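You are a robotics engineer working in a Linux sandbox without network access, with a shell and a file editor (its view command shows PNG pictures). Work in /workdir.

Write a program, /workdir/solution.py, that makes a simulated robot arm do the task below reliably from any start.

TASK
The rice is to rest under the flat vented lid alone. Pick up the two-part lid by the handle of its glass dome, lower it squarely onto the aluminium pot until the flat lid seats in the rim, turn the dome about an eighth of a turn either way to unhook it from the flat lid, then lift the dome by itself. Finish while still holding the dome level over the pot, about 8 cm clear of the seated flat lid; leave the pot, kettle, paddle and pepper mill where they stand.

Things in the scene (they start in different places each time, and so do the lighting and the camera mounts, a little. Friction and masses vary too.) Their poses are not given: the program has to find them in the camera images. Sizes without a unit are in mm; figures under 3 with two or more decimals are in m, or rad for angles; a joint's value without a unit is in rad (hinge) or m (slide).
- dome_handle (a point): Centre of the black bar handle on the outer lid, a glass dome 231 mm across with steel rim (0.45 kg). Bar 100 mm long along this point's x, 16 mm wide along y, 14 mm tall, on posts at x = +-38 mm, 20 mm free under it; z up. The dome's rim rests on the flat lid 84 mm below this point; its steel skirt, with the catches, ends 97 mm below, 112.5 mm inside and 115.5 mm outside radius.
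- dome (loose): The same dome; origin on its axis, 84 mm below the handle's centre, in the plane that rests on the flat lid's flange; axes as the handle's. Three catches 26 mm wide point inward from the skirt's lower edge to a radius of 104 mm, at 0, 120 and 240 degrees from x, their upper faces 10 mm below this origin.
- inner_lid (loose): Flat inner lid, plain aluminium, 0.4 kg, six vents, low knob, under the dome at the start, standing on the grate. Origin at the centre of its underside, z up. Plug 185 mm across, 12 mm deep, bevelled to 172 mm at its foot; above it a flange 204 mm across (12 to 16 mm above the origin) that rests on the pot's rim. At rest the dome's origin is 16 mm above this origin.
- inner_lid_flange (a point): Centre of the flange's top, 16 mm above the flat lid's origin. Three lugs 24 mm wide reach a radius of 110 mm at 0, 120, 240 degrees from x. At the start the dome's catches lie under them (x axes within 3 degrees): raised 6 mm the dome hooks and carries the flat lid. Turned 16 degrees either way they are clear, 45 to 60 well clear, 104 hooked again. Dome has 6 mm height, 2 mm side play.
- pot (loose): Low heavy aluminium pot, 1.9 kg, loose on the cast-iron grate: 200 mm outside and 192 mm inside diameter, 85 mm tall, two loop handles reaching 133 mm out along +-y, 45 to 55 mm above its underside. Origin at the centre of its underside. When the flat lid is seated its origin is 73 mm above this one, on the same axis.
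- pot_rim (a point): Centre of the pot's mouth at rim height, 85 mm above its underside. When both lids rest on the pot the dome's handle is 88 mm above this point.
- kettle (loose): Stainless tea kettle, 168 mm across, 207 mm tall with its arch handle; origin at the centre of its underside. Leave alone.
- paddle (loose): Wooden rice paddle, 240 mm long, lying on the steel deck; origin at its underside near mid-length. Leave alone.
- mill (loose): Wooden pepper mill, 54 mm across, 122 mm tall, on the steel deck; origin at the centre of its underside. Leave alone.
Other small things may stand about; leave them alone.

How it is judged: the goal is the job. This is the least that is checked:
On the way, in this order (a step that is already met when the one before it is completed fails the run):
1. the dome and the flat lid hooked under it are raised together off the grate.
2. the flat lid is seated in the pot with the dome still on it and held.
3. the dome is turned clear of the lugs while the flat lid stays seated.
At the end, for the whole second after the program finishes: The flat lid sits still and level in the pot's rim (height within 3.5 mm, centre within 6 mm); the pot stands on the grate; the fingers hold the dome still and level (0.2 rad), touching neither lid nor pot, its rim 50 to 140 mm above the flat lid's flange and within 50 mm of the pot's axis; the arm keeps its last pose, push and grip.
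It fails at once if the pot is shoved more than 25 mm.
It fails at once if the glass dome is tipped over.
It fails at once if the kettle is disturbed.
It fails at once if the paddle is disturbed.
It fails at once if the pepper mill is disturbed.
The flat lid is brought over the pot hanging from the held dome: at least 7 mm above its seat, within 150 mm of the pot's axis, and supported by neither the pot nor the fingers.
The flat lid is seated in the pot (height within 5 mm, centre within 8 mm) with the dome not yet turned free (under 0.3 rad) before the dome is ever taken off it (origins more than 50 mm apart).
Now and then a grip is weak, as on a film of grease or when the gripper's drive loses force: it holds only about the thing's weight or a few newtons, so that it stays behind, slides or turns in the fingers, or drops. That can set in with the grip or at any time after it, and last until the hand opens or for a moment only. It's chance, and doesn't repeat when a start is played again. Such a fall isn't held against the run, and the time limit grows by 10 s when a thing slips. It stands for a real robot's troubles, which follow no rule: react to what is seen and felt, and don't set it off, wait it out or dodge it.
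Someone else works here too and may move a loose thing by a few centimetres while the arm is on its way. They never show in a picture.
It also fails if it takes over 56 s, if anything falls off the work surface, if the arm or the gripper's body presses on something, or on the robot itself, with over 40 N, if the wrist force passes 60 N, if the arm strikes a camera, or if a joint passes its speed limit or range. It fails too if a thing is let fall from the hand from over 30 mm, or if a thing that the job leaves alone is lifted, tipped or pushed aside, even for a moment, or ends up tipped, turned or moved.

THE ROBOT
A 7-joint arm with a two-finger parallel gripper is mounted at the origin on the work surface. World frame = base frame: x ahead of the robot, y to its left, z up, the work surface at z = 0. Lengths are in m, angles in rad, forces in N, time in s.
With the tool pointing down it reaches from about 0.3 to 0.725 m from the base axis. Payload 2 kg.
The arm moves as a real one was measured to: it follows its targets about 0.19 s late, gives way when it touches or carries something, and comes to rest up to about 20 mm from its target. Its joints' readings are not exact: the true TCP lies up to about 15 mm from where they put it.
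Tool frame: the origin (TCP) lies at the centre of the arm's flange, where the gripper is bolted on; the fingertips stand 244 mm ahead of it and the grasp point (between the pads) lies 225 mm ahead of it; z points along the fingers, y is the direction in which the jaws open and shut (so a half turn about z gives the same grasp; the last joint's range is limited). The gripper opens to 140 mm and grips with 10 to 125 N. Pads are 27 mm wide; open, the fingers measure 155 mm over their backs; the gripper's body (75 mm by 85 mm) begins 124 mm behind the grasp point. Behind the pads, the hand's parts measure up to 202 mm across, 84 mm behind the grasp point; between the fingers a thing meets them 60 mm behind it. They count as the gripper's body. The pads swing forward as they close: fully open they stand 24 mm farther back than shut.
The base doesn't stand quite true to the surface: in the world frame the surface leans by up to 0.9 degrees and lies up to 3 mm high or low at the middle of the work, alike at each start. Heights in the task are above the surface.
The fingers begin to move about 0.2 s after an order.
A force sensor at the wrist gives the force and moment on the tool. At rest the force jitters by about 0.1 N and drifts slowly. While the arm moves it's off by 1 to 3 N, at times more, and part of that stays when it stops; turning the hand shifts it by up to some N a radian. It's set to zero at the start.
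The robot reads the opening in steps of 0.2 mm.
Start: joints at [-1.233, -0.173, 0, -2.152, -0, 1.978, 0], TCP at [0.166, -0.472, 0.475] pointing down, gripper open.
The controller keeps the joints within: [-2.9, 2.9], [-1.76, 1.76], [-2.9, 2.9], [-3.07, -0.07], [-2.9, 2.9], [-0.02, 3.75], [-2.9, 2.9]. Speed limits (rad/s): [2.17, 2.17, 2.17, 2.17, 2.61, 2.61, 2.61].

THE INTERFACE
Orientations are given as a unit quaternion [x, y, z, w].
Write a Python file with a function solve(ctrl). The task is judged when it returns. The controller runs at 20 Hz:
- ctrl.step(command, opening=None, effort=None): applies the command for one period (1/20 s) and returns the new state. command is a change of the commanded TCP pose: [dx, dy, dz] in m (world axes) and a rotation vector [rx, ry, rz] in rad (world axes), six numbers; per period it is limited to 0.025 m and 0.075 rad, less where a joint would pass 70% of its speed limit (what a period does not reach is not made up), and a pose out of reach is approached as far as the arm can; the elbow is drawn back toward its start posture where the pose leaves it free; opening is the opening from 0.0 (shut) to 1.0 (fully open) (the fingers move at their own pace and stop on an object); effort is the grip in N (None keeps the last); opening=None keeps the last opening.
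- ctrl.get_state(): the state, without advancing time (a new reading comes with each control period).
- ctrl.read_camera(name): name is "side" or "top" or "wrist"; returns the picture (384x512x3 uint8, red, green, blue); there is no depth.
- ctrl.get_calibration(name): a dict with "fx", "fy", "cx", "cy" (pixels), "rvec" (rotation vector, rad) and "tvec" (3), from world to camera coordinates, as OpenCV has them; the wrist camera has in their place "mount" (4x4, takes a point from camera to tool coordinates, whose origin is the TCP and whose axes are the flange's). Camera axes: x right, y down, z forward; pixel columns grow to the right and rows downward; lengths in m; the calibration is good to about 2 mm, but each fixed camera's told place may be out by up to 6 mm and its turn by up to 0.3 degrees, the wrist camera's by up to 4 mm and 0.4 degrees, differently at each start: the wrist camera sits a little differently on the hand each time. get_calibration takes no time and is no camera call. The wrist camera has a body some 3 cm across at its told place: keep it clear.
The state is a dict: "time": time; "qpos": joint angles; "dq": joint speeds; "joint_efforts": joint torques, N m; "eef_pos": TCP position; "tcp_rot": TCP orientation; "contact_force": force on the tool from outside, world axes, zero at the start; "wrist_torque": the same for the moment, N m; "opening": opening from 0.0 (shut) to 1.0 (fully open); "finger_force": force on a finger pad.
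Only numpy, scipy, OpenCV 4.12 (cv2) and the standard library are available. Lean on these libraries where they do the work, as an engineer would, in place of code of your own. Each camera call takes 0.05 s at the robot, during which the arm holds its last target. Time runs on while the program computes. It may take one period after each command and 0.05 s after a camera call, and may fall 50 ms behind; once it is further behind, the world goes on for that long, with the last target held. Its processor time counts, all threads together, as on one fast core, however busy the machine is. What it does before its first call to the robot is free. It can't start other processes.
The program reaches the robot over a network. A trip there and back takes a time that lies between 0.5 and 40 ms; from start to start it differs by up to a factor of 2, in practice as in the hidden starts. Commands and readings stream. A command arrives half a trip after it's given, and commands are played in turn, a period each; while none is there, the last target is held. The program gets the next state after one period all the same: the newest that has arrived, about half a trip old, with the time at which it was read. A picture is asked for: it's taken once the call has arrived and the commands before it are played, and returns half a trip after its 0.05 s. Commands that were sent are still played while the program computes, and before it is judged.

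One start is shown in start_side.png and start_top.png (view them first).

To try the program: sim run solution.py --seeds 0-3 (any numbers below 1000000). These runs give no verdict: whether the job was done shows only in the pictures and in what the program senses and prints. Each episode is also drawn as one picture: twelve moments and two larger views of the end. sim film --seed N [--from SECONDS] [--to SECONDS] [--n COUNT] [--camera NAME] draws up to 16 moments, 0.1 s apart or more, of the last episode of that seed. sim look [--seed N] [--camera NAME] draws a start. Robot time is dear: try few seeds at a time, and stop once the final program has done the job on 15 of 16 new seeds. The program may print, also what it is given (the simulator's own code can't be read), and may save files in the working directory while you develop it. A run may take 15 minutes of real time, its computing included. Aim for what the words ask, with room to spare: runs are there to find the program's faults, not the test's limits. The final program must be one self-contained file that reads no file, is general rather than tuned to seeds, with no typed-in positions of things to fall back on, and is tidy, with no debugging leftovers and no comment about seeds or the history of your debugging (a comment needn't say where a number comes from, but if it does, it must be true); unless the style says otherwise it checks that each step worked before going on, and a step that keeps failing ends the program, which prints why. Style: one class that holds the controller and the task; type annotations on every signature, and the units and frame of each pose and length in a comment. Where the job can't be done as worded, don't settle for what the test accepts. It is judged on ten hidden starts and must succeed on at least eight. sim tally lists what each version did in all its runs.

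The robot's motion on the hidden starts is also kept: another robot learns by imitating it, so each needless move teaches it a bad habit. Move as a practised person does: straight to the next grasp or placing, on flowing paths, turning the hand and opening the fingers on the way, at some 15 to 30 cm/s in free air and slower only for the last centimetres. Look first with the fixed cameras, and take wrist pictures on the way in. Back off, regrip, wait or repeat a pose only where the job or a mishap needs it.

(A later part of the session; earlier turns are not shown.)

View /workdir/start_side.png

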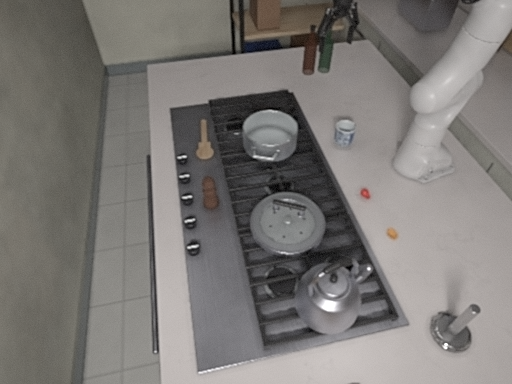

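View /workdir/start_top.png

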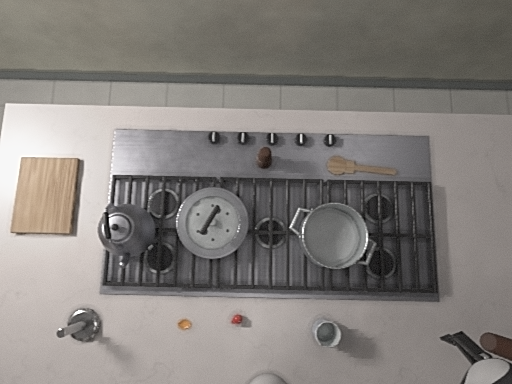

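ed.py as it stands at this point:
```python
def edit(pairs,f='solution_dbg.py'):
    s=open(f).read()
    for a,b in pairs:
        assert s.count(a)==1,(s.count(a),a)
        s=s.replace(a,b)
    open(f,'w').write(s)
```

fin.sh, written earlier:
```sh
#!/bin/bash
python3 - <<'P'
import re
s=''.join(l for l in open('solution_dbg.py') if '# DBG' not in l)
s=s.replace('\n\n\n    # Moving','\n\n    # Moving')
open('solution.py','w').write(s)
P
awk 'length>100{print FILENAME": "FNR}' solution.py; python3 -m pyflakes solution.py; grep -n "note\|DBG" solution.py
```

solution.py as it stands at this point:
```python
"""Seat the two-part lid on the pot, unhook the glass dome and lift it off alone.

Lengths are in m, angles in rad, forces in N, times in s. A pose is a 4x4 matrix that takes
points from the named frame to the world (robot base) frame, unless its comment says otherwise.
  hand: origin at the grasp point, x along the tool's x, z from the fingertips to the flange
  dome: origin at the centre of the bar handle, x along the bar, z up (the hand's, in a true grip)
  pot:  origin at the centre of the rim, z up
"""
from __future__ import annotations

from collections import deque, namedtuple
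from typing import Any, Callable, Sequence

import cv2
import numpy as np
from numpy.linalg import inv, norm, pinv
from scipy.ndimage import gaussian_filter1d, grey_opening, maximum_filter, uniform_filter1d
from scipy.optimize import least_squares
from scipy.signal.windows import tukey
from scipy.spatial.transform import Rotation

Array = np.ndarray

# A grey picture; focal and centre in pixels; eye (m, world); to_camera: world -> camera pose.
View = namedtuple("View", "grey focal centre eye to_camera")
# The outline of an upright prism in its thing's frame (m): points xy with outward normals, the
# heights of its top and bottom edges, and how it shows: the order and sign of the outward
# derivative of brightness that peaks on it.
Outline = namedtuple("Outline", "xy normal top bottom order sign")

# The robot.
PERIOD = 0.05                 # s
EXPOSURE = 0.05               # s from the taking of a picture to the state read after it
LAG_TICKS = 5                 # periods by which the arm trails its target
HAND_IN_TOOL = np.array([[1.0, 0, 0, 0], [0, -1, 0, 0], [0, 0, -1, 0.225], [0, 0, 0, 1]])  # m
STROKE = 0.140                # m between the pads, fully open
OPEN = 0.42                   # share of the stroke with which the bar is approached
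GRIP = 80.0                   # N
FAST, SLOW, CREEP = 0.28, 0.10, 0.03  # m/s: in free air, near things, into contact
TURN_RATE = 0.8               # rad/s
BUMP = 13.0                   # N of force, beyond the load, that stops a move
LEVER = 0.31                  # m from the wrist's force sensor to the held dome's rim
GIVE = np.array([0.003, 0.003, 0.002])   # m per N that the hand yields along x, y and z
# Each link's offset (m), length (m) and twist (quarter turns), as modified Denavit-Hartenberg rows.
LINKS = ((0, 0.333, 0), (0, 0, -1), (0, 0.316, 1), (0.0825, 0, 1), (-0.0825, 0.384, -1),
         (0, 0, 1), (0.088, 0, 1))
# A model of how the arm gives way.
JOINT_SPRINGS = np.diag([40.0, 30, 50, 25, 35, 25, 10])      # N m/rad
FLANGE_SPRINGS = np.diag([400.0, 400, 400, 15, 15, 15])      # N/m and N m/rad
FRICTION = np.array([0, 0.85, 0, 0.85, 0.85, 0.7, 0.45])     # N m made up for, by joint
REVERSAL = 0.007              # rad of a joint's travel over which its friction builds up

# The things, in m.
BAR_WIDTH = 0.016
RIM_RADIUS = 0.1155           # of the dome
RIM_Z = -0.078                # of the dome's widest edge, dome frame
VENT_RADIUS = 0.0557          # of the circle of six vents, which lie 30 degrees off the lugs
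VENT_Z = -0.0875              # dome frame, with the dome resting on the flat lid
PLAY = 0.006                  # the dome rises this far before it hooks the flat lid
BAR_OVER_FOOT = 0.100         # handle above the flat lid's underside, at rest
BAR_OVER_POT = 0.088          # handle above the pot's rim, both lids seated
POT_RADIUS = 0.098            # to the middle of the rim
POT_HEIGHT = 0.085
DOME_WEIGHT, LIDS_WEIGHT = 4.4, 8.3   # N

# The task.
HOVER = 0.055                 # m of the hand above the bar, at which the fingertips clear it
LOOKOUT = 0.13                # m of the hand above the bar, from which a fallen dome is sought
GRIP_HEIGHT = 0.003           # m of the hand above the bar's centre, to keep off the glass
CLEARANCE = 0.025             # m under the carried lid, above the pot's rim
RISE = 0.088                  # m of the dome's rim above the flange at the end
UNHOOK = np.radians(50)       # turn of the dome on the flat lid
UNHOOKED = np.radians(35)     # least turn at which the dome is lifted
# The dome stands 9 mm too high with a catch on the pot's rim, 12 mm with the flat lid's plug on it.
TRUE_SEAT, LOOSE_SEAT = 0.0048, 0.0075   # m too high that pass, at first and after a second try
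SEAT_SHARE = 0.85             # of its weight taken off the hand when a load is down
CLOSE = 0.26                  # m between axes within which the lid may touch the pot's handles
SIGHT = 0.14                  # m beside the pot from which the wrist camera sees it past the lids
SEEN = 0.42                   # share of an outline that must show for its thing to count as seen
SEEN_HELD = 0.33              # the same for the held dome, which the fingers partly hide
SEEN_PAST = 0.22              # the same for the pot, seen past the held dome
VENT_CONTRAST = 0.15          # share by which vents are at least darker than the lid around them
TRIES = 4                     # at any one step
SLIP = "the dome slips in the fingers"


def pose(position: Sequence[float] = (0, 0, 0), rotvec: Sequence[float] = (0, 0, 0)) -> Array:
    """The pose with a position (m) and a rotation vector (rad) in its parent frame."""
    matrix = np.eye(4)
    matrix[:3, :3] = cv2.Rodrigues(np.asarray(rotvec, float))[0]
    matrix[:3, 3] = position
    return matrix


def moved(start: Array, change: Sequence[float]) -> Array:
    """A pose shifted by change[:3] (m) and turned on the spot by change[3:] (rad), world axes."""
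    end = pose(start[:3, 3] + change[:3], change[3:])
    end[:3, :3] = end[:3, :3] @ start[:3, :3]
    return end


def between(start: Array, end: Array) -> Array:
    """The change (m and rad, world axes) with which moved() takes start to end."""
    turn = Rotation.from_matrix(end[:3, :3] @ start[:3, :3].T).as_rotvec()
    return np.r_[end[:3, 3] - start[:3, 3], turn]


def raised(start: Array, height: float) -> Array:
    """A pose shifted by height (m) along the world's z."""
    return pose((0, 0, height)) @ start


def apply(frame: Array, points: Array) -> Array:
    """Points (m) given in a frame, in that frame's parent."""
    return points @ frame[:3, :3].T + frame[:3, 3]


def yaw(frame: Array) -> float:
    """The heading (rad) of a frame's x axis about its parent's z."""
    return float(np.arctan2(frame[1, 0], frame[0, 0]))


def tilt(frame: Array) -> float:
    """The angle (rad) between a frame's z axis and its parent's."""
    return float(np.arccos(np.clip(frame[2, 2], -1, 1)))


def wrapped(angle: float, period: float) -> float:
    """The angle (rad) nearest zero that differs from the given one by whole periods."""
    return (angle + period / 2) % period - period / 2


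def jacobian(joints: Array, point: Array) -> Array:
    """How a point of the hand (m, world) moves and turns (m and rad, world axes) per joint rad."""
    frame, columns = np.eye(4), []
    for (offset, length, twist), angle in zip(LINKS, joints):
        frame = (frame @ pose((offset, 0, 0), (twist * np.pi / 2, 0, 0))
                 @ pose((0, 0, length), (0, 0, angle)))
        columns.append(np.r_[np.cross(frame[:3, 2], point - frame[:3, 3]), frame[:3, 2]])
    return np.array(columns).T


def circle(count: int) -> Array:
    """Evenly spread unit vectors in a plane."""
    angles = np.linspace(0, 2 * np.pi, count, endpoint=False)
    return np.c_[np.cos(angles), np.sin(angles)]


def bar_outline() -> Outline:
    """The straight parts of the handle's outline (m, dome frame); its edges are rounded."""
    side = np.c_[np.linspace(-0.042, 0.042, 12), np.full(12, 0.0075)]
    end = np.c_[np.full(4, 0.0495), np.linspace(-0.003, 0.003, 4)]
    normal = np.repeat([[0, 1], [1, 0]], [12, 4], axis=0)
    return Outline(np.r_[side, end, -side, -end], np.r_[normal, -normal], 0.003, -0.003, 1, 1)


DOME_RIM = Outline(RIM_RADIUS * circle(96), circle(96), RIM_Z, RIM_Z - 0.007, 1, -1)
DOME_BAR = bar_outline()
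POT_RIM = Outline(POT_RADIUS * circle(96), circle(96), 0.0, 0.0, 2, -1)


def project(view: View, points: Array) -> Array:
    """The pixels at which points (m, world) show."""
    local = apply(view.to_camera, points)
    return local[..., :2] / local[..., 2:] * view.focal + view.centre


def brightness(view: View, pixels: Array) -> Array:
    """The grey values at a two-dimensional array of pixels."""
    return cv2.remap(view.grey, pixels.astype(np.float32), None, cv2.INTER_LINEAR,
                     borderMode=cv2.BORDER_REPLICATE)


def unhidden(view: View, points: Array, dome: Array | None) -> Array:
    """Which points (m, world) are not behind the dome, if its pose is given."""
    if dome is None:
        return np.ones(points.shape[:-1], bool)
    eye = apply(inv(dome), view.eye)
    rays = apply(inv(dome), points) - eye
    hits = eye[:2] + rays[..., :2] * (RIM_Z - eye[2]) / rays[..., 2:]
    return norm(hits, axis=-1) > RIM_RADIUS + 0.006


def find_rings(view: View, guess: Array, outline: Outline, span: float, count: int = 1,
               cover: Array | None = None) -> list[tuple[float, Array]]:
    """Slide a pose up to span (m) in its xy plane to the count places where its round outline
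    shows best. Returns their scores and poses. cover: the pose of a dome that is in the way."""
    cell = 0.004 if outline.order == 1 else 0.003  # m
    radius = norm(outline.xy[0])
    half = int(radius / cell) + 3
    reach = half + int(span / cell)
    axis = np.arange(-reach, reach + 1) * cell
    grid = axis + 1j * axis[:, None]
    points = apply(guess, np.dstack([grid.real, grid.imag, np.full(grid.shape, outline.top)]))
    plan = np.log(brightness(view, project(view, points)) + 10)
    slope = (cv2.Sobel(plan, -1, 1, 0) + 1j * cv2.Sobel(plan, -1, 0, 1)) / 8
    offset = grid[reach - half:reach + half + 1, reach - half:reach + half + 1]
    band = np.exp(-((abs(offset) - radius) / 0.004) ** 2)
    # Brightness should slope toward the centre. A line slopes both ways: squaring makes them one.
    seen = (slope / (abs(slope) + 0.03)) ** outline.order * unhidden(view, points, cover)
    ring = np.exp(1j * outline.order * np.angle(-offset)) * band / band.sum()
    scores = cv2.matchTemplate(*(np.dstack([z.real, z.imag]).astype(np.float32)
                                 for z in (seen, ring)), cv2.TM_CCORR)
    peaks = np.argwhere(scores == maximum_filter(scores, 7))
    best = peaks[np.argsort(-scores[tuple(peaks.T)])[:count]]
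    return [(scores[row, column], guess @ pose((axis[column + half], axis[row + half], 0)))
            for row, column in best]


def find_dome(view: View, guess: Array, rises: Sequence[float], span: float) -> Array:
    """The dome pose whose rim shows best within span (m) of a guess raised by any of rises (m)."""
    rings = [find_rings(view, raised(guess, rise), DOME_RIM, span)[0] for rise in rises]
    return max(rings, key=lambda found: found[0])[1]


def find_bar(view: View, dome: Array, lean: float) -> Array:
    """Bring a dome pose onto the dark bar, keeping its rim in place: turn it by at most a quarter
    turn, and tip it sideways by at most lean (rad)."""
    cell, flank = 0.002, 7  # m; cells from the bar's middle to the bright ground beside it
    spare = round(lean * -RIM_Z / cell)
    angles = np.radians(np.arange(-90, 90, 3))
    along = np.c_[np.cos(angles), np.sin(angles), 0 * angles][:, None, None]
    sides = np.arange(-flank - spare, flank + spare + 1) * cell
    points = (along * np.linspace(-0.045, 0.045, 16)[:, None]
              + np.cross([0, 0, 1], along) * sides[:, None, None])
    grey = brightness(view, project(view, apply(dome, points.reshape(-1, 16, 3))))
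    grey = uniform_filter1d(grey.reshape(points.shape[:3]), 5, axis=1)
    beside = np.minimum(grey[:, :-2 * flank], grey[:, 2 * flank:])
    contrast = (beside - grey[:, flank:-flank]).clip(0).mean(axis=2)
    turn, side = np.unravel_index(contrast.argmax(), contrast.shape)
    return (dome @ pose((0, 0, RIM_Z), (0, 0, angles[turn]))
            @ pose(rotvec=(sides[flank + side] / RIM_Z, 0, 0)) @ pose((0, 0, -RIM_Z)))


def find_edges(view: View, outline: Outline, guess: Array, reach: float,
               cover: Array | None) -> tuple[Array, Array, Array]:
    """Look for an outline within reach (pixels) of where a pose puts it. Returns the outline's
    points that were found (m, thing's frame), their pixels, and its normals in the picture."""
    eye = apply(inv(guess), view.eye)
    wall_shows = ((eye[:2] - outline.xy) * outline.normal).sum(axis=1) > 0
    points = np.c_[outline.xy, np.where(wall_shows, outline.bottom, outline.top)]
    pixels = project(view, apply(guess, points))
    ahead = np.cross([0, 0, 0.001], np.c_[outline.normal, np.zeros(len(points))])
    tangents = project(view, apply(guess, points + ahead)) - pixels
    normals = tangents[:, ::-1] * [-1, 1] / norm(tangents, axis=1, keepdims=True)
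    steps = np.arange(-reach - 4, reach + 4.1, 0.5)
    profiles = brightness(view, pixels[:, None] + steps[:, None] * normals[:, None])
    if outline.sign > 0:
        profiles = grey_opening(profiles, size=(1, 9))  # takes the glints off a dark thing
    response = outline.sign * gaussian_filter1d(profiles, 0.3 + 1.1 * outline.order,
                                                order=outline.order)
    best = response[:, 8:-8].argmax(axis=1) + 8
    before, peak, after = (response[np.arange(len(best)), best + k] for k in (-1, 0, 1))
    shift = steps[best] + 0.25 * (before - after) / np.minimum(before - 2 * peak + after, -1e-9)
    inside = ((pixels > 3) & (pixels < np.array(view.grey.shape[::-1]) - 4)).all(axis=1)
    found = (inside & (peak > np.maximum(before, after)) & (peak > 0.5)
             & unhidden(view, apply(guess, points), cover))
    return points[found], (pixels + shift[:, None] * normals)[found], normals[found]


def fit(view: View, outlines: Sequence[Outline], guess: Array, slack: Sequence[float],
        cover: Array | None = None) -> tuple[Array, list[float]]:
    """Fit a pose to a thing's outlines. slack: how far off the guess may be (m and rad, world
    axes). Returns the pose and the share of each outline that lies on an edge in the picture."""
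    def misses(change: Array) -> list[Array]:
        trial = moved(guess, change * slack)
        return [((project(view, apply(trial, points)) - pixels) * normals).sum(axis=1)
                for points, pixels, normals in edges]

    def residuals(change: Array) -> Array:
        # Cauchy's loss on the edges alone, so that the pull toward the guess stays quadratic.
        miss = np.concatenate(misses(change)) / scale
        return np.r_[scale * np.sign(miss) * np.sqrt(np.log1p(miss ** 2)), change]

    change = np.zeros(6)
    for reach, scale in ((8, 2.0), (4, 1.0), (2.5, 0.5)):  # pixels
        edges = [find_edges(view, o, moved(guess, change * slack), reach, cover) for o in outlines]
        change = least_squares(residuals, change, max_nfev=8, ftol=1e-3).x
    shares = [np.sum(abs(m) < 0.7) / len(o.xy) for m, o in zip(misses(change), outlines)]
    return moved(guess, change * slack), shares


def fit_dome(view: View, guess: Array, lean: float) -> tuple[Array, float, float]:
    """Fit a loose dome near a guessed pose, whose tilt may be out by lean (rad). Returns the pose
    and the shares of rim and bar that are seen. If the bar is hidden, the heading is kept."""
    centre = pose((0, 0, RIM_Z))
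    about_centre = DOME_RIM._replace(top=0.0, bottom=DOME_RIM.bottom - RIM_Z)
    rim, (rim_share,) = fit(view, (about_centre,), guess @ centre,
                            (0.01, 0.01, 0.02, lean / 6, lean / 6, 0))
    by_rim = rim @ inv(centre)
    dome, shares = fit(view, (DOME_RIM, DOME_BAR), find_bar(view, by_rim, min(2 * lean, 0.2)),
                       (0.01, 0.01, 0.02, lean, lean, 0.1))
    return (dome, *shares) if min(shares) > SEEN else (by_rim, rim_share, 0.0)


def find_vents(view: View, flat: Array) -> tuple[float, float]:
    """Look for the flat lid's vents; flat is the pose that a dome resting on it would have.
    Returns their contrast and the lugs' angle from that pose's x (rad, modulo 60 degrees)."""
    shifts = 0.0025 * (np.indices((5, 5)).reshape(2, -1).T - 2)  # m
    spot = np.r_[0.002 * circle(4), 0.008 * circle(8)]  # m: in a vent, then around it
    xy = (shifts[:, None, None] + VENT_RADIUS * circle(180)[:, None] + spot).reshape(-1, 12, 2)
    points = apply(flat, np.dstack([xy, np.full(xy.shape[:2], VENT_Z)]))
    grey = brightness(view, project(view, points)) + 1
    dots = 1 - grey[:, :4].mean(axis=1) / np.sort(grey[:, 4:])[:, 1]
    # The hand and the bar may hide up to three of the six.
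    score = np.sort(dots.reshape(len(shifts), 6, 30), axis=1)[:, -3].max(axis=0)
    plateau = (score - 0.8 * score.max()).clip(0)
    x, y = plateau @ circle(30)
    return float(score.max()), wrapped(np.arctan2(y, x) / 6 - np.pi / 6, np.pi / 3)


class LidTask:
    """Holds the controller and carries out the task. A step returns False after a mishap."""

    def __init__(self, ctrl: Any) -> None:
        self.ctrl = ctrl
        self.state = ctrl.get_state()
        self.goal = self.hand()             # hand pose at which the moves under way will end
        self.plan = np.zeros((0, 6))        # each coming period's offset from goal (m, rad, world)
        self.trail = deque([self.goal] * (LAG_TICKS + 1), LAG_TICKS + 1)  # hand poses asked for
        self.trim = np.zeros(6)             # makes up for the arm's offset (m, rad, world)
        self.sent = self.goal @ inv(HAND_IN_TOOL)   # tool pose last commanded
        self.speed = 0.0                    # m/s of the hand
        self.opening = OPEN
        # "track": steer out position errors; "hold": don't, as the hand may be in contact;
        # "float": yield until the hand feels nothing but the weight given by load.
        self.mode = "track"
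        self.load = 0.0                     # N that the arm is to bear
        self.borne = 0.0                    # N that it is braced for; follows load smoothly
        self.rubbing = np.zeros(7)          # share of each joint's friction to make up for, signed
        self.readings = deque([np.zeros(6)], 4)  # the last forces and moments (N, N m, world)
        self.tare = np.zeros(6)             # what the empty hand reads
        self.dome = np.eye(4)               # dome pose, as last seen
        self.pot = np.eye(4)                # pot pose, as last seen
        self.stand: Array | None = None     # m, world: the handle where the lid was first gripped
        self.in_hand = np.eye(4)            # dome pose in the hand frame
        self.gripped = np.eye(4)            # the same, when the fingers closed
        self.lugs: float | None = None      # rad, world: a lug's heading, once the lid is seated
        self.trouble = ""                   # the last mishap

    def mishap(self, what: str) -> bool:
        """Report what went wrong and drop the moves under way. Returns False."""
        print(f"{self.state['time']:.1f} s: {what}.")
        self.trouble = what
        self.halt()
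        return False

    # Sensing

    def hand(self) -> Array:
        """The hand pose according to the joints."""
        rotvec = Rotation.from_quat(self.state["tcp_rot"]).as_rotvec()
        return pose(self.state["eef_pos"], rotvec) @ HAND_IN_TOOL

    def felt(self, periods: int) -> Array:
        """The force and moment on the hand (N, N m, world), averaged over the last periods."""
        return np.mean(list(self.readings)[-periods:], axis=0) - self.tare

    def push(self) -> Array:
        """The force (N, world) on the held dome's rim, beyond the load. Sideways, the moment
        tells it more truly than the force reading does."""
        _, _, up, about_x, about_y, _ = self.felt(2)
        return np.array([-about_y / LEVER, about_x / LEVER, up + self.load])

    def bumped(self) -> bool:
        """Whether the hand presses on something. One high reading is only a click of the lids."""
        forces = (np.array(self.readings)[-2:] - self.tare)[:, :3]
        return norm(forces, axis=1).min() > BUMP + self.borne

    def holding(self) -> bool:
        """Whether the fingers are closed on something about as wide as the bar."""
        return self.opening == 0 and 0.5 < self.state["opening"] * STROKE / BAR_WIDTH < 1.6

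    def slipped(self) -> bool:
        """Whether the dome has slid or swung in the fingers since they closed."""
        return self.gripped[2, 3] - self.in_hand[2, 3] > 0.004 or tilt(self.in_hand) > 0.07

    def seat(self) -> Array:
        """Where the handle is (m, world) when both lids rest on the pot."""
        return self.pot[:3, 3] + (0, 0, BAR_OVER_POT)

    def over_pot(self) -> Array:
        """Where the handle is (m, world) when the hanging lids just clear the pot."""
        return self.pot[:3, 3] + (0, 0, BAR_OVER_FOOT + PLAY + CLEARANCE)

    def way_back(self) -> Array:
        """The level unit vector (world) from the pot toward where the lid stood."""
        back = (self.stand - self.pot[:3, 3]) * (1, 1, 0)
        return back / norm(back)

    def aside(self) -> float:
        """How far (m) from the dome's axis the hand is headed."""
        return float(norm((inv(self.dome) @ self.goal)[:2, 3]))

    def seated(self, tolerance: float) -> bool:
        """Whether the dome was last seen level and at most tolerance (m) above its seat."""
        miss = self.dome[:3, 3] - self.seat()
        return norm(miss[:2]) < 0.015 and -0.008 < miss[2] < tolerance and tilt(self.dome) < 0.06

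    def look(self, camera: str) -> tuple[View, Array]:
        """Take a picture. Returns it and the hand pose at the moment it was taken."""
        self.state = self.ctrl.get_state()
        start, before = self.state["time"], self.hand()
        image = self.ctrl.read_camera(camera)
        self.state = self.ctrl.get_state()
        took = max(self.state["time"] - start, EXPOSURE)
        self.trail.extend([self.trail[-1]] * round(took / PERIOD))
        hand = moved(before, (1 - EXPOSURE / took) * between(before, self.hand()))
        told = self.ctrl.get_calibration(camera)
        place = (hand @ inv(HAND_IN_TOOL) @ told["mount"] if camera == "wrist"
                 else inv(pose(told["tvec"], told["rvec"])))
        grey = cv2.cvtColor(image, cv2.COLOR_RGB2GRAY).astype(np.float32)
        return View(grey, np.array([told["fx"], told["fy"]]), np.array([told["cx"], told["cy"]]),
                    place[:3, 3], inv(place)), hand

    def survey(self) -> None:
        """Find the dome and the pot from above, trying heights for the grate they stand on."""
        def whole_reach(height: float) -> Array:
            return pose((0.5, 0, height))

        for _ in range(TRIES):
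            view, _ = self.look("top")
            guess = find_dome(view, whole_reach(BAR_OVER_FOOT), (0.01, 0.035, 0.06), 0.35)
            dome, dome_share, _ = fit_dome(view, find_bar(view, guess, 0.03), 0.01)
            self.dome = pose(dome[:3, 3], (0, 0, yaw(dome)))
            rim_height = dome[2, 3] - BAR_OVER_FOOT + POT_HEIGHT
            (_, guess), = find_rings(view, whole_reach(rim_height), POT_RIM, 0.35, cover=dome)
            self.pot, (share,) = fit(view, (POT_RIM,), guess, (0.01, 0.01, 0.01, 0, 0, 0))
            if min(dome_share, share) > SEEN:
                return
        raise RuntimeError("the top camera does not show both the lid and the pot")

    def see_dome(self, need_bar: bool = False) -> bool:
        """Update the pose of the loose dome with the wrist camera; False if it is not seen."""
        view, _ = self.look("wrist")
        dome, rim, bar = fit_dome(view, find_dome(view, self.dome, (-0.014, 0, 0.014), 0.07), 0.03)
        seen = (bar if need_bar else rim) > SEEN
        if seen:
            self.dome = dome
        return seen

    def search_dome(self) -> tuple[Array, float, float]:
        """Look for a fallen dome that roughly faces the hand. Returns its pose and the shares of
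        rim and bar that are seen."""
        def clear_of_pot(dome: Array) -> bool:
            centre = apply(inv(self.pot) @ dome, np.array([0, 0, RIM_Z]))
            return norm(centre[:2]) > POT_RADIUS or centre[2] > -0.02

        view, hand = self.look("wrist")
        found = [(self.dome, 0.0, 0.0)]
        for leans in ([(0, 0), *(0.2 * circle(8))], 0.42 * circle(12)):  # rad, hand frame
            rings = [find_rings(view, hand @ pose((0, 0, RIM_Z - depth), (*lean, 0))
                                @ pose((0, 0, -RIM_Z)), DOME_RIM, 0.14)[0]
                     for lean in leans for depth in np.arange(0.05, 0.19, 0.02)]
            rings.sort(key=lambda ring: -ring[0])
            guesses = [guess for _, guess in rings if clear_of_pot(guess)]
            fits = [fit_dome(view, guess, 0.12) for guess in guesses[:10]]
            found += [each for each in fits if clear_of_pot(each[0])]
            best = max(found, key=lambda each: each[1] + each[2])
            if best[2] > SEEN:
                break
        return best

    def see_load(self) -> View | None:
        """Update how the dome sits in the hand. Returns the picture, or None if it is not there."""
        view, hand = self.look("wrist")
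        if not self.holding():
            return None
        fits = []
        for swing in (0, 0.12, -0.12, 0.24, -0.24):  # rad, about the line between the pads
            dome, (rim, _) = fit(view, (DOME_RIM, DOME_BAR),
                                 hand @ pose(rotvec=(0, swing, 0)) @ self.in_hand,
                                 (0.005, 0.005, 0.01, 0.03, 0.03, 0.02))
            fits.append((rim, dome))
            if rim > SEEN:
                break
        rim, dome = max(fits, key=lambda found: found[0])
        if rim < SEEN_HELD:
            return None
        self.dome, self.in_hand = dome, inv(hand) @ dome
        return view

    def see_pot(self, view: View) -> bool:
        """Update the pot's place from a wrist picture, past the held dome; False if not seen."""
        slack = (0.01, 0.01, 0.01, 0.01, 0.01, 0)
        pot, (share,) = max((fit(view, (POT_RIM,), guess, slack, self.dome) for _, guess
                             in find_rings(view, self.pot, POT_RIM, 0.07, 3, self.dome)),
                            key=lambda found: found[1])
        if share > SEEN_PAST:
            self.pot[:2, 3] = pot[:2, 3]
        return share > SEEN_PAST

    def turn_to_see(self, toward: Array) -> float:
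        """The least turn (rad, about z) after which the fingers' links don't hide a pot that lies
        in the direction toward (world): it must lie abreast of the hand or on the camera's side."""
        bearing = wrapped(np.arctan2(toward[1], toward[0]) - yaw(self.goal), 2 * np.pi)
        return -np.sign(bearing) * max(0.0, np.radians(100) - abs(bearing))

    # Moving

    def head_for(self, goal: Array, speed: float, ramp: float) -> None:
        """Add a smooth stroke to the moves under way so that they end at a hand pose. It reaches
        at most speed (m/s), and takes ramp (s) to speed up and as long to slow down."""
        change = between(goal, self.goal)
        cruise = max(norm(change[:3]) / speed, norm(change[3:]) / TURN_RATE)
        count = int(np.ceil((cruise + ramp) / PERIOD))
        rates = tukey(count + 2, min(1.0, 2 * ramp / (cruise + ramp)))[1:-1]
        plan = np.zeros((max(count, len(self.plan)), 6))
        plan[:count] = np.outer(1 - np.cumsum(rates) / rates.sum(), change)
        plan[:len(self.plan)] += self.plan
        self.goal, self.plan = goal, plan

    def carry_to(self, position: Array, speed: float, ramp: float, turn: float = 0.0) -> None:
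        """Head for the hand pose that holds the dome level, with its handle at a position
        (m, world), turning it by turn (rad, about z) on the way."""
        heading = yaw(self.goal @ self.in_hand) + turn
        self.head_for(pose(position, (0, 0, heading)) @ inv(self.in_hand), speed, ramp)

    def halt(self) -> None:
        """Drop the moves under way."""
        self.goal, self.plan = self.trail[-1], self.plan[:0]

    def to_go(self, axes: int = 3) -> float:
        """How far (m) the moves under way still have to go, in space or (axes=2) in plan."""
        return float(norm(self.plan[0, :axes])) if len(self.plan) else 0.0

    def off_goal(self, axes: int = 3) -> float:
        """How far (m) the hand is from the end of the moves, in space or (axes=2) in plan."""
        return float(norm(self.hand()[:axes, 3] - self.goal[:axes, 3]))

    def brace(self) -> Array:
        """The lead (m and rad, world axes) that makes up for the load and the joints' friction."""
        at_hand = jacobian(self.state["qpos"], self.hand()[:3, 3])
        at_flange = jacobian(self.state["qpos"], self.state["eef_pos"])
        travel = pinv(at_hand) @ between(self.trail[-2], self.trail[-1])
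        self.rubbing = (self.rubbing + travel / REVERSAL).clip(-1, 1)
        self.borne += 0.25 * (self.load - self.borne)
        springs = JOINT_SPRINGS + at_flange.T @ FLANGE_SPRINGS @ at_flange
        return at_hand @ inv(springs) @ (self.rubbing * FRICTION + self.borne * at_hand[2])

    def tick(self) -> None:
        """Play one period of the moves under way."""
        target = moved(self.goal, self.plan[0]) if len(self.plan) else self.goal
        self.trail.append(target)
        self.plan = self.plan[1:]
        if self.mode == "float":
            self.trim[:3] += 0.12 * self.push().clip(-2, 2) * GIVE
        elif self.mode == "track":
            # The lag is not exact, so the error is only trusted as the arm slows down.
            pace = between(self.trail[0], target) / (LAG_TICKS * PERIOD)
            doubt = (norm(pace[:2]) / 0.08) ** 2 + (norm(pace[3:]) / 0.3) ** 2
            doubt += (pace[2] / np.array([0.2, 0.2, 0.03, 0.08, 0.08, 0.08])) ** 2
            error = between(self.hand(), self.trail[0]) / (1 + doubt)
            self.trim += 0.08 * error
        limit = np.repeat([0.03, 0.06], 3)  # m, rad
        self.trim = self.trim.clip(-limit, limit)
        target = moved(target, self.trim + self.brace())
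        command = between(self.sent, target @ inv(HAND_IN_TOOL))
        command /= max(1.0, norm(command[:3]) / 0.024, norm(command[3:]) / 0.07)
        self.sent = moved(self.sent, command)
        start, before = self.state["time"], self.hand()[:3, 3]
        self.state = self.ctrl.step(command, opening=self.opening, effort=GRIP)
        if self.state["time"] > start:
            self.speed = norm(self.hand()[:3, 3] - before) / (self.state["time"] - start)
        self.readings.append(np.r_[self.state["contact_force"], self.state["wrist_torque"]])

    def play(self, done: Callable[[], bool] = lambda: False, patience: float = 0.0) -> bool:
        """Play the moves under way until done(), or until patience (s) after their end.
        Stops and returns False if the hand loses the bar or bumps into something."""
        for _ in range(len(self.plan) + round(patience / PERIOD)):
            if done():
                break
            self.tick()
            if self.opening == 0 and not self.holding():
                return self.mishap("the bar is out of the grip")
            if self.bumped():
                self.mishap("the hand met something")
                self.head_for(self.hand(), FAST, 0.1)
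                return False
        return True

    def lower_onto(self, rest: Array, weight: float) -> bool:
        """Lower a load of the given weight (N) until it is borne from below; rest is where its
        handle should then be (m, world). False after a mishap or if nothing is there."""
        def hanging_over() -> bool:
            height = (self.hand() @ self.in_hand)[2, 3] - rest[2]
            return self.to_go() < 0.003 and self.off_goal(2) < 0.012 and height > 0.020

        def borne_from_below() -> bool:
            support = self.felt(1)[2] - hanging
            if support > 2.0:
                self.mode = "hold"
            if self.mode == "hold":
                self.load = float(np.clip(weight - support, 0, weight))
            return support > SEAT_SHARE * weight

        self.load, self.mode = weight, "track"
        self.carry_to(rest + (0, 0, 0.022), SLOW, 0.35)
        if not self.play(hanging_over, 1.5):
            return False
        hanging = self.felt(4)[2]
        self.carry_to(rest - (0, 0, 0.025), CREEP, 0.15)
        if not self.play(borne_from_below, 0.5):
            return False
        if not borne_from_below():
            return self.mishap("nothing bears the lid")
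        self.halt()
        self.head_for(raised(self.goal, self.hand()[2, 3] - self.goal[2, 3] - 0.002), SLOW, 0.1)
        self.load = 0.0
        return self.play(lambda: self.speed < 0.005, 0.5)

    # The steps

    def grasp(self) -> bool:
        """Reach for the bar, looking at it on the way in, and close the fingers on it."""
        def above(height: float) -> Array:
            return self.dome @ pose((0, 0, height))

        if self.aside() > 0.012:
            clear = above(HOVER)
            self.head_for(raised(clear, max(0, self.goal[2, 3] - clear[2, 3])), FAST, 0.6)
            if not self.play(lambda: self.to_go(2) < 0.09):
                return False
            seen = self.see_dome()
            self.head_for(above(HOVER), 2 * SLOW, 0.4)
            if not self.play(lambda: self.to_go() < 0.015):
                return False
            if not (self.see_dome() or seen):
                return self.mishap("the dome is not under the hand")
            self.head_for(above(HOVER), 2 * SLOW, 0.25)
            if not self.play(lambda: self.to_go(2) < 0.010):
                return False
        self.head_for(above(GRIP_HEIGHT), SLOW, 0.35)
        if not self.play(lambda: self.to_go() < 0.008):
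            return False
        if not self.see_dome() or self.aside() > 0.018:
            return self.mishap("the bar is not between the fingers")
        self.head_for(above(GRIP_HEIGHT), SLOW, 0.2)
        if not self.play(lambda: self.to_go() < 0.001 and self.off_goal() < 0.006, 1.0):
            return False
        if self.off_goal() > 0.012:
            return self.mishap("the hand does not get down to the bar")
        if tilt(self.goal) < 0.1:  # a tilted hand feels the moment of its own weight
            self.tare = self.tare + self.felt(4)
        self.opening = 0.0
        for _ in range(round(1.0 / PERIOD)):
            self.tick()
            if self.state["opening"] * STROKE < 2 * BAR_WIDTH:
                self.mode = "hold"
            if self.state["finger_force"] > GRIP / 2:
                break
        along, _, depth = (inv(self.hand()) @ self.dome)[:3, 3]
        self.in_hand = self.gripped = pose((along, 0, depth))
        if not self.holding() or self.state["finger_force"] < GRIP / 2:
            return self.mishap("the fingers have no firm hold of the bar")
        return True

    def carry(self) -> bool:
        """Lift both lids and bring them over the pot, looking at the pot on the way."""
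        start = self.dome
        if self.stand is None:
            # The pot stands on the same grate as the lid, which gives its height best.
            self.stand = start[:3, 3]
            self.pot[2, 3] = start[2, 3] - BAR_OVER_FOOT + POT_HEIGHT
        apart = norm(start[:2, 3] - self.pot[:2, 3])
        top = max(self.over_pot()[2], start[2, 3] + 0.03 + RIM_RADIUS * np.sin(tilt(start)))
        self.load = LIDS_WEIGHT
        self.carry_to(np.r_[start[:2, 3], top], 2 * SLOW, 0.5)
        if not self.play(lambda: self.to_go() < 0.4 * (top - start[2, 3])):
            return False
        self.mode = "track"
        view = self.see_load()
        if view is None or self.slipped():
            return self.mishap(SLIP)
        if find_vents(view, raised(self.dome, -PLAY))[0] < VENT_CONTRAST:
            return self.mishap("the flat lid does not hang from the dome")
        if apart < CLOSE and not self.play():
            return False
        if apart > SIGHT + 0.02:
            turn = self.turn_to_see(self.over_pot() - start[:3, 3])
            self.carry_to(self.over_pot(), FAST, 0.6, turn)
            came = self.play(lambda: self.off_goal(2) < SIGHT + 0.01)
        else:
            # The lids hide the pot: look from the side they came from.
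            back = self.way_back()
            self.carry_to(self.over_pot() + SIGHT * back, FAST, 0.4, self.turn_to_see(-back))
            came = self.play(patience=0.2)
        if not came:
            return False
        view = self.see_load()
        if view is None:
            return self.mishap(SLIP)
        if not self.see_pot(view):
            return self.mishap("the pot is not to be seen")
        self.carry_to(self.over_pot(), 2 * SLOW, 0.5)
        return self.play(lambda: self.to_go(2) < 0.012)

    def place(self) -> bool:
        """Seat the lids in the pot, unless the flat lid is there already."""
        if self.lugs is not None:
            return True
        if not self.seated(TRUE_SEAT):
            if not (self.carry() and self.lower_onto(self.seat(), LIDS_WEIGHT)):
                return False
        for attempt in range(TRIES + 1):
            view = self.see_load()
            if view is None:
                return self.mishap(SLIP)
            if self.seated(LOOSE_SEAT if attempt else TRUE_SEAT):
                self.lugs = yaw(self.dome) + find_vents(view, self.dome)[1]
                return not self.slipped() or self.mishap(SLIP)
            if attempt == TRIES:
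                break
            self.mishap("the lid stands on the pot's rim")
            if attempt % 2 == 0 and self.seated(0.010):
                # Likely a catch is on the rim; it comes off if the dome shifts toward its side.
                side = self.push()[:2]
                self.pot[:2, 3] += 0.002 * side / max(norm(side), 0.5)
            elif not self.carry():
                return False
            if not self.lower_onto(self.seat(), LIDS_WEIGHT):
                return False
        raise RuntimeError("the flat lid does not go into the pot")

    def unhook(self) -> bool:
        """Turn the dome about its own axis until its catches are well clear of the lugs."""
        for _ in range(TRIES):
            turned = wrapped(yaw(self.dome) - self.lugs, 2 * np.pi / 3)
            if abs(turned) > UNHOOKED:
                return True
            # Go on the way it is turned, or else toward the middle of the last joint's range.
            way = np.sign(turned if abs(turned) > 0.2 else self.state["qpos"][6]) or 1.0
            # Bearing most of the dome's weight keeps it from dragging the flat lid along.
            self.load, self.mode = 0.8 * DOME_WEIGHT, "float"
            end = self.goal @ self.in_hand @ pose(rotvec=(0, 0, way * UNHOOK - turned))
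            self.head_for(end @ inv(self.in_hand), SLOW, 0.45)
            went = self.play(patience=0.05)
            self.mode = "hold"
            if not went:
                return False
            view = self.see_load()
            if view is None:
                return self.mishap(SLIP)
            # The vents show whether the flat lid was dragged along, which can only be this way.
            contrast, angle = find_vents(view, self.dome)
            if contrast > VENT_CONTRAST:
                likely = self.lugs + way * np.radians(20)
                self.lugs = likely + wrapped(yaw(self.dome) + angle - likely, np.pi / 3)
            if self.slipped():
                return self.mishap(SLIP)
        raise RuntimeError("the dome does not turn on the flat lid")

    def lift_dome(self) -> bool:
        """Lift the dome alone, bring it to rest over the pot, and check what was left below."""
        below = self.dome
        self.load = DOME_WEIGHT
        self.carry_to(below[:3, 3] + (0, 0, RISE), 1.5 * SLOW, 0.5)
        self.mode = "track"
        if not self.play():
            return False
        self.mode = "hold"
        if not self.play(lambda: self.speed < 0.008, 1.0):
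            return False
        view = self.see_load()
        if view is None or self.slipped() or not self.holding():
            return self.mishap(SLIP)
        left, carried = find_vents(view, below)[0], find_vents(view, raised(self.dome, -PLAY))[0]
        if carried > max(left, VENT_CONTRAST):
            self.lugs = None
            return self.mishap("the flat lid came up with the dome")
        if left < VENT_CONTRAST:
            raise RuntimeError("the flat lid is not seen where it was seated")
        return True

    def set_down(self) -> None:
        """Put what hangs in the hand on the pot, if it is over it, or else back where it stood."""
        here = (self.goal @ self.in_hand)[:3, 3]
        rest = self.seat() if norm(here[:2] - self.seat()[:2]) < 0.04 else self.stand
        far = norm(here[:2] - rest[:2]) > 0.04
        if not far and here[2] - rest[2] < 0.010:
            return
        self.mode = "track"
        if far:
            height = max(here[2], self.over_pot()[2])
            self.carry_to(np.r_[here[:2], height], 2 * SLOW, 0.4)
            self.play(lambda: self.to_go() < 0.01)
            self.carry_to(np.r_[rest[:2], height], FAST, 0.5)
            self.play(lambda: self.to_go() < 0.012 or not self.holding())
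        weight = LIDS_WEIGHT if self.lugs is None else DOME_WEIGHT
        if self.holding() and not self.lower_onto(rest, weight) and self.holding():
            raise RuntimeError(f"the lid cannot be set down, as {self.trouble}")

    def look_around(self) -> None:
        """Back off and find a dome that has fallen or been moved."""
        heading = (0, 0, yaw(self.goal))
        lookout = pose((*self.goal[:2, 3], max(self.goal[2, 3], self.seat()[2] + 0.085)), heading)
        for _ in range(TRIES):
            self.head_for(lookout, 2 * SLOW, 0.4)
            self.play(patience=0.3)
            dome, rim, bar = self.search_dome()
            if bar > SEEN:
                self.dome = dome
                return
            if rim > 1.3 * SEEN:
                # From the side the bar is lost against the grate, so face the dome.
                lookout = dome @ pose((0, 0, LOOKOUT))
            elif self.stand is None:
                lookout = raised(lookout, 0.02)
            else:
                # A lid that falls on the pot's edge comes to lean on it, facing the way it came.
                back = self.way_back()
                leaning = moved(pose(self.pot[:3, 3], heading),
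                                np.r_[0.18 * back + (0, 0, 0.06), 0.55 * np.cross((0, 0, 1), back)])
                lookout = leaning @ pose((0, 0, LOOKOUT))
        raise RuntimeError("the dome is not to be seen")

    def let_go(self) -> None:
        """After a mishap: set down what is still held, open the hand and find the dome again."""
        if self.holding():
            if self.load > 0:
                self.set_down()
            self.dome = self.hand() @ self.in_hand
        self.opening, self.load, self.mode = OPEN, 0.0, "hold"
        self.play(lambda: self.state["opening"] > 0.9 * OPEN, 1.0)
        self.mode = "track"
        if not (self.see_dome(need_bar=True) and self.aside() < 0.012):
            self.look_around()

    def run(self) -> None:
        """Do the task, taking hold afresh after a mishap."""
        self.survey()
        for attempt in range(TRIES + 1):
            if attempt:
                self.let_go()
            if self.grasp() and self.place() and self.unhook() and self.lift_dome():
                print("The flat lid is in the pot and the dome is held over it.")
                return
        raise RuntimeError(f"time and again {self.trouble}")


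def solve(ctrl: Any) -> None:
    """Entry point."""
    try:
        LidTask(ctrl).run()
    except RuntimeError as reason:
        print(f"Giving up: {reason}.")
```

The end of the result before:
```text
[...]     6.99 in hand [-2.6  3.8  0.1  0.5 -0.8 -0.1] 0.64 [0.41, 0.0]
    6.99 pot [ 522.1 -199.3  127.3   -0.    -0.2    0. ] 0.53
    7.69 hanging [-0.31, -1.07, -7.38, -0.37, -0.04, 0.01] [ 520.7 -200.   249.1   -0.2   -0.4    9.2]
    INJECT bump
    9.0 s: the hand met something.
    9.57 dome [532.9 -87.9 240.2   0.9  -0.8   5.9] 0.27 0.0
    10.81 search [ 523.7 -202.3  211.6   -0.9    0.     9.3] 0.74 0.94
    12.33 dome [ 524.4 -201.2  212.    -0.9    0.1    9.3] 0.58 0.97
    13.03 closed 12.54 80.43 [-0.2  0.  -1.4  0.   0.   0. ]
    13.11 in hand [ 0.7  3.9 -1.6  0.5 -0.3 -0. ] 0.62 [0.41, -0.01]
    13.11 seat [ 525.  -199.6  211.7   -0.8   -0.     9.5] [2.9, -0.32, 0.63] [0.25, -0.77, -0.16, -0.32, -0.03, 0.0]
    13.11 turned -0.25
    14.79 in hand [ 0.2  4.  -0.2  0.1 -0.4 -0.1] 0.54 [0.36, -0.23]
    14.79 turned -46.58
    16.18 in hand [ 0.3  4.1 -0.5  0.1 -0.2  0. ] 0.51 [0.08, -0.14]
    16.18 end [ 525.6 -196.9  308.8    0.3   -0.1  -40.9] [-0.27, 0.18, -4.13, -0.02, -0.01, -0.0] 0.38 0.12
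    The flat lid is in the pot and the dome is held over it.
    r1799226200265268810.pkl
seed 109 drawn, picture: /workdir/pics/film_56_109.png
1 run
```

```bash
cd /workdir && python3 - <<'E'
from ed import edit
edit([('''            raise RuntimeError(f"the lid cannot be set down, as {self.trouble}")
        self.dome = self.hand() @ self.in_hand
''','''            raise RuntimeError(f"the lid cannot be set down, as {self.trouble}")
'''),
('''        if self.holding() and self.load > 0:
            self.set_down()
''','''        if self.holding():
            if self.load > 0:
                self.set_down()
            self.dome = self.hand() @ self.in_hand
'''),
('def felt(self, periods: int = 1)','def felt(self, periods: int)'),
('support = self.felt()[2]','support = self.felt(1)[2]'),
])
E
./fin.sh; grep -n "felt()" solution.py; sed -n '/    # Moving/,$p' solution.py
```

```text
    # Moving

    def head_for(self, goal: Array, speed: float, ramp: float) -> None:
        """Add a smooth stroke to the moves under way so that they end at a hand pose. It reaches
        at most speed (m/s), and takes ramp (s) to speed up and as long to slow down."""
        change = between(goal, self.goal)
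        cruise = max(norm(change[:3]) / speed, norm(change[3:]) / TURN_RATE)
        count = int(np.ceil((cruise + ramp) / PERIOD))
        rates = tukey(count + 2, min(1.0, 2 * ramp / (cruise + ramp)))[1:-1]
        plan = np.zeros((max(count, len(self.plan)), 6))
        plan[:count] = np.outer(1 - np.cumsum(rates) / rates.sum(), change)
        plan[:len(self.plan)] += self.plan
        self.goal, self.plan = goal, plan

    def carry_to(self, position: Array, speed: float, ramp: float, turn: float = 0.0) -> None:
        """Head for the hand pose that holds the dome level, with its handle at a position
        (m, world), turning it by turn (rad, about z) on the way."""
        heading = yaw(self.goal @ self.in_hand) + turn
        self.head_for(pose(position, (0, 0, heading)) @ inv(self.in_hand), speed, ramp)

    def halt(self) -> None:
        """Drop the moves under way."""
        self.goal, self.plan = self.trail[-1], self.plan[:0]

    def to_go(self, axes: int = 3) -> float:
        """How far (m) the moves under way still have to go, in space or (axes=2) in plan."""
        return float(norm(self.plan[0, :axes])) if len(self.plan) else 0.0

    def off_goal(self, axes: int = 3) -> float:
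        """How far (m) the hand is from the end of the moves, in space or (axes=2) in plan."""
        return float(norm(self.hand()[:axes, 3] - self.goal[:axes, 3]))

    def brace(self) -> Array:
        """The lead (m and rad, world axes) that makes up for the load and the joints' friction."""
        at_hand = jacobian(self.state["qpos"], self.hand()[:3, 3])
        at_flange = jacobian(self.state["qpos"], self.state["eef_pos"])
        travel = pinv(at_hand) @ between(self.trail[-2], self.trail[-1])
        self.rubbing = (self.rubbing + travel / REVERSAL).clip(-1, 1)
        self.borne += 0.25 * (self.load - self.borne)
        springs = JOINT_SPRINGS + at_flange.T @ FLANGE_SPRINGS @ at_flange
        return at_hand @ inv(springs) @ (self.rubbing * FRICTION + self.borne * at_hand[2])

    def tick(self) -> None:
        """Play one period of the moves under way."""
        target = moved(self.goal, self.plan[0]) if len(self.plan) else self.goal
        self.trail.append(target)
        self.plan = self.plan[1:]
        if self.mode == "float":
            self.trim[:3] += 0.12 * self.push().clip(-2, 2) * GIVE
        elif self.mode == "track":
            # The lag is not exact, so the error is only trusted as the arm slows down.
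            pace = between(self.trail[0], target) / (LAG_TICKS * PERIOD)
            doubt = (norm(pace[:2]) / 0.08) ** 2 + (norm(pace[3:]) / 0.3) ** 2
            doubt += (pace[2] / np.array([0.2, 0.2, 0.03, 0.08, 0.08, 0.08])) ** 2
            error = between(self.hand(), self.trail[0]) / (1 + doubt)
            self.trim += 0.08 * error
        limit = np.repeat([0.03, 0.06], 3)  # m, rad
        self.trim = self.trim.clip(-limit, limit)
        target = moved(target, self.trim + self.brace())
        command = between(self.sent, target @ inv(HAND_IN_TOOL))
        command /= max(1.0, norm(command[:3]) / 0.024, norm(command[3:]) / 0.07)
        self.sent = moved(self.sent, command)
        start, before = self.state["time"], self.hand()[:3, 3]
        self.state = self.ctrl.step(command, opening=self.opening, effort=GRIP)
        if self.state["time"] > start:
            self.speed = norm(self.hand()[:3, 3] - before) / (self.state["time"] - start)
        self.readings.append(np.r_[self.state["contact_force"], self.state["wrist_torque"]])

    def play(self, done: Callable[[], bool] = lambda: False, patience: float = 0.0) -> bool:
        """Play the moves under way until done(), or until patience (s) after their end.
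        Stops and returns False if the hand loses the bar or bumps into something."""
        for _ in range(len(self.plan) + round(patience / PERIOD)):
            if done():
                break
            self.tick()
            if self.opening == 0 and not self.holding():
                return self.mishap("the bar is out of the grip")
            if self.bumped():
                self.mishap("the hand met something")
                self.head_for(self.hand(), FAST, 0.1)
                return False
        return True

    def lower_onto(self, rest: Array, weight: float) -> bool:
        """Lower a load of the given weight (N) until it is borne from below; rest is where its
        handle should then be (m, world). False after a mishap or if nothing is there."""
        def hanging_over() -> bool:
            height = (self.hand() @ self.in_hand)[2, 3] - rest[2]
            return self.to_go() < 0.003 and self.off_goal(2) < 0.012 and height > 0.020

        def borne_from_below() -> bool:
            support = self.felt(1)[2] - hanging
            if support > 2.0:
                self.mode = "hold"
            if self.mode == "hold":
                self.load = float(np.clip(weight - support, 0, weight))
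            return support > SEAT_SHARE * weight

        self.load, self.mode = weight, "track"
        self.carry_to(rest + (0, 0, 0.022), SLOW, 0.35)
        if not self.play(hanging_over, 1.5):
            return False
        hanging = self.felt(4)[2]
        self.carry_to(rest - (0, 0, 0.025), CREEP, 0.15)
        if not self.play(borne_from_below, 0.5):
            return False
        if not borne_from_below():
            return self.mishap("nothing bears the lid")
        self.halt()
        self.head_for(raised(self.goal, self.hand()[2, 3] - self.goal[2, 3] - 0.002), SLOW, 0.1)
        self.load = 0.0
        return self.play(lambda: self.speed < 0.005, 0.5)

    # The steps

    def grasp(self) -> bool:
        """Reach for the bar, looking at it on the way in, and close the fingers on it."""
        def above(height: float) -> Array:
            return self.dome @ pose((0, 0, height))

        if self.aside() > 0.012:
            clear = above(HOVER)
            self.head_for(raised(clear, max(0, self.goal[2, 3] - clear[2, 3])), FAST, 0.6)
            if not self.play(lambda: self.to_go(2) < 0.09):
                return False
            seen = self.see_dome()
            self.head_for(above(HOVER), 2 * SLOW, 0.4)
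            if not self.play(lambda: self.to_go() < 0.015):
                return False
            if not (self.see_dome() or seen):
                return self.mishap("the dome is not under the hand")
            self.head_for(above(HOVER), 2 * SLOW, 0.25)
            if not self.play(lambda: self.to_go(2) < 0.010):
                return False
        self.head_for(above(GRIP_HEIGHT), SLOW, 0.35)
        if not self.play(lambda: self.to_go() < 0.008):
            return False
        if not self.see_dome() or self.aside() > 0.018:
            return self.mishap("the bar is not between the fingers")
        self.head_for(above(GRIP_HEIGHT), SLOW, 0.2)
        if not self.play(lambda: self.to_go() < 0.001 and self.off_goal() < 0.006, 1.0):
            return False
        if self.off_goal() > 0.012:
            return self.mishap("the hand does not get down to the bar")
        if tilt(self.goal) < 0.1:  # a tilted hand feels the moment of its own weight
            self.tare = self.tare + self.felt(4)
        self.opening = 0.0
        for _ in range(round(1.0 / PERIOD)):
            self.tick()
            if self.state["opening"] * STROKE < 2 * BAR_WIDTH:
                self.mode = "hold"
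            if self.state["finger_force"] > GRIP / 2:
                break
        along, _, depth = (inv(self.hand()) @ self.dome)[:3, 3]
        self.in_hand = self.gripped = pose((along, 0, depth))
        if not self.holding() or self.state["finger_force"] < GRIP / 2:
            return self.mishap("the fingers have no firm hold of the bar")
        return True

    def carry(self) -> bool:
        """Lift both lids and bring them over the pot, looking at the pot on the way."""
        start = self.dome
        if self.stand is None:
            # The pot stands on the same grate as the lid, which gives its height best.
            self.stand = start[:3, 3]
            self.pot[2, 3] = start[2, 3] - BAR_OVER_FOOT + POT_HEIGHT
        apart = norm(start[:2, 3] - self.pot[:2, 3])
        top = max(self.over_pot()[2], start[2, 3] + 0.03 + RIM_RADIUS * np.sin(tilt(start)))
        self.load = LIDS_WEIGHT
        self.carry_to(np.r_[start[:2, 3], top], 2 * SLOW, 0.5)
        if not self.play(lambda: self.to_go() < 0.4 * (top - start[2, 3])):
            return False
        self.mode = "track"
        view = self.see_load()
        if view is None or self.slipped():
            return self.mishap(SLIP)
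        if find_vents(view, raised(self.dome, -PLAY))[0] < VENT_CONTRAST:
            return self.mishap("the flat lid does not hang from the dome")
        if apart < CLOSE and not self.play():
            return False
        if apart > SIGHT + 0.02:
            turn = self.turn_to_see(self.over_pot() - start[:3, 3])
            self.carry_to(self.over_pot(), FAST, 0.6, turn)
            came = self.play(lambda: self.off_goal(2) < SIGHT + 0.01)
        else:
            # The lids hide the pot: look from the side they came from.
            back = self.way_back()
            self.carry_to(self.over_pot() + SIGHT * back, FAST, 0.4, self.turn_to_see(-back))
            came = self.play(patience=0.2)
        if not came:
            return False
        view = self.see_load()
        if view is None:
            return self.mishap(SLIP)
        if not self.see_pot(view):
            return self.mishap("the pot is not to be seen")
        self.carry_to(self.over_pot(), 2 * SLOW, 0.5)
        return self.play(lambda: self.to_go(2) < 0.012)

    def place(self) -> bool:
        """Seat the lids in the pot, unless the flat lid is there already."""
        if self.lugs is not None:
            return True
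        if not self.seated(TRUE_SEAT):
            if not (self.carry() and self.lower_onto(self.seat(), LIDS_WEIGHT)):
                return False
        for attempt in range(TRIES + 1):
            view = self.see_load()
            if view is None:
                return self.mishap(SLIP)
            if self.seated(LOOSE_SEAT if attempt else TRUE_SEAT):
                self.lugs = yaw(self.dome) + find_vents(view, self.dome)[1]
                return not self.slipped() or self.mishap(SLIP)
            if attempt == TRIES:
                break
            self.mishap("the lid stands on the pot's rim")
            if attempt % 2 == 0 and self.seated(0.010):
                # Likely a catch is on the rim; it comes off if the dome shifts toward its side.
                side = self.push()[:2]
                self.pot[:2, 3] += 0.002 * side / max(norm(side), 0.5)
            elif not self.carry():
                return False
            if not self.lower_onto(self.seat(), LIDS_WEIGHT):
                return False
        raise RuntimeError("the flat lid does not go into the pot")

    def unhook(self) -> bool:
        """Turn the dome about its own axis until its catches are well clear of the lugs."""
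        for _ in range(TRIES):
            turned = wrapped(yaw(self.dome) - self.lugs, 2 * np.pi / 3)
            if abs(turned) > UNHOOKED:
                return True
            # Go on the way it is turned, or else toward the middle of the last joint's range.
            way = np.sign(turned if abs(turned) > 0.2 else self.state["qpos"][6]) or 1.0
            # Bearing most of the dome's weight keeps it from dragging the flat lid along.
            self.load, self.mode = 0.8 * DOME_WEIGHT, "float"
            end = self.goal @ self.in_hand @ pose(rotvec=(0, 0, way * UNHOOK - turned))
            self.head_for(end @ inv(self.in_hand), SLOW, 0.45)
            went = self.play(patience=0.05)
            self.mode = "hold"
            if not went:
                return False
            view = self.see_load()
            if view is None:
                return self.mishap(SLIP)
            # The vents show whether the flat lid was dragged along, which can only be this way.
            contrast, angle = find_vents(view, self.dome)
            if contrast > VENT_CONTRAST:
                likely = self.lugs + way * np.radians(20)
                self.lugs = likely + wrapped(yaw(self.dome) + angle - likely, np.pi / 3)
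            if self.slipped():
                return self.mishap(SLIP)
        raise RuntimeError("the dome does not turn on the flat lid")

    def lift_dome(self) -> bool:
        """Lift the dome alone, bring it to rest over the pot, and check what was left below."""
        below = self.dome
        self.load = DOME_WEIGHT
        self.carry_to(below[:3, 3] + (0, 0, RISE), 1.5 * SLOW, 0.5)
        self.mode = "track"
        if not self.play():
            return False
        self.mode = "hold"
        if not self.play(lambda: self.speed < 0.008, 1.0):
            return False
        view = self.see_load()
        if view is None or self.slipped() or not self.holding():
            return self.mishap(SLIP)
        left, carried = find_vents(view, below)[0], find_vents(view, raised(self.dome, -PLAY))[0]
        if carried > max(left, VENT_CONTRAST):
            self.lugs = None
            return self.mishap("the flat lid came up with the dome")
        if left < VENT_CONTRAST:
            raise RuntimeError("the flat lid is not seen where it was seated")
        return True

    def set_down(self) -> None:
        """Put what hangs in the hand on the pot, if it is over it, or else back where it stood."""
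        here = (self.goal @ self.in_hand)[:3, 3]
        rest = self.seat() if norm(here[:2] - self.seat()[:2]) < 0.04 else self.stand
        far = norm(here[:2] - rest[:2]) > 0.04
        if not far and here[2] - rest[2] < 0.010:
            return
        self.mode = "track"
        if far:
            height = max(here[2], self.over_pot()[2])
            self.carry_to(np.r_[here[:2], height], 2 * SLOW, 0.4)
            self.play(lambda: self.to_go() < 0.01)
            self.carry_to(np.r_[rest[:2], height], FAST, 0.5)
            self.play(lambda: self.to_go() < 0.012 or not self.holding())
        weight = LIDS_WEIGHT if self.lugs is None else DOME_WEIGHT
        if self.holding() and not self.lower_onto(rest, weight) and self.holding():
            raise RuntimeError(f"the lid cannot be set down, as {self.trouble}")

    def look_around(self) -> None:
        """Back off and find a dome that has fallen or been moved."""
        heading = (0, 0, yaw(self.goal))
        lookout = pose((*self.goal[:2, 3], max(self.goal[2, 3], self.seat()[2] + 0.085)), heading)
        for _ in range(TRIES):
            self.head_for(lookout, 2 * SLOW, 0.4)
            self.play(patience=0.3)
            dome, rim, bar = self.search_dome()
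            if bar > SEEN:
                self.dome = dome
                return
            if rim > 1.3 * SEEN:
                # From the side the bar is lost against the grate, so face the dome.
                lookout = dome @ pose((0, 0, LOOKOUT))
            elif self.stand is None:
                lookout = raised(lookout, 0.02)
            else:
                # A lid that falls on the pot's edge comes to lean on it, facing the way it came.
                back = self.way_back()
                leaning = moved(pose(self.pot[:3, 3], heading),
                                np.r_[0.18 * back + (0, 0, 0.06), 0.55 * np.cross((0, 0, 1), back)])
                lookout = leaning @ pose((0, 0, LOOKOUT))
        raise RuntimeError("the dome is not to be seen")

    def let_go(self) -> None:
        """After a mishap: set down what is still held, open the hand and find the dome again."""
        if self.holding():
            if self.load > 0:
                self.set_down()
            self.dome = self.hand() @ self.in_hand
        self.opening, self.load, self.mode = OPEN, 0.0, "hold"
        self.play(lambda: self.state["opening"] > 0.9 * OPEN, 1.0)
        self.mode = "track"
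        if not (self.see_dome(need_bar=True) and self.aside() < 0.012):
            self.look_around()

    def run(self) -> None:
        """Do the task, taking hold afresh after a mishap."""
        self.survey()
        for attempt in range(TRIES + 1):
            if attempt:
                self.let_go()
            if self.grasp() and self.place() and self.unhook() and self.lift_dome():
                print("The flat lid is in the pot and the dome is held over it.")
                return
        raise RuntimeError(f"time and again {self.trouble}")


def solve(ctrl: Any) -> None:
    """Entry point."""
    try:
        LidTask(ctrl).run()
    except RuntimeError as reason:
        print(f"Giving up: {reason}.")
```

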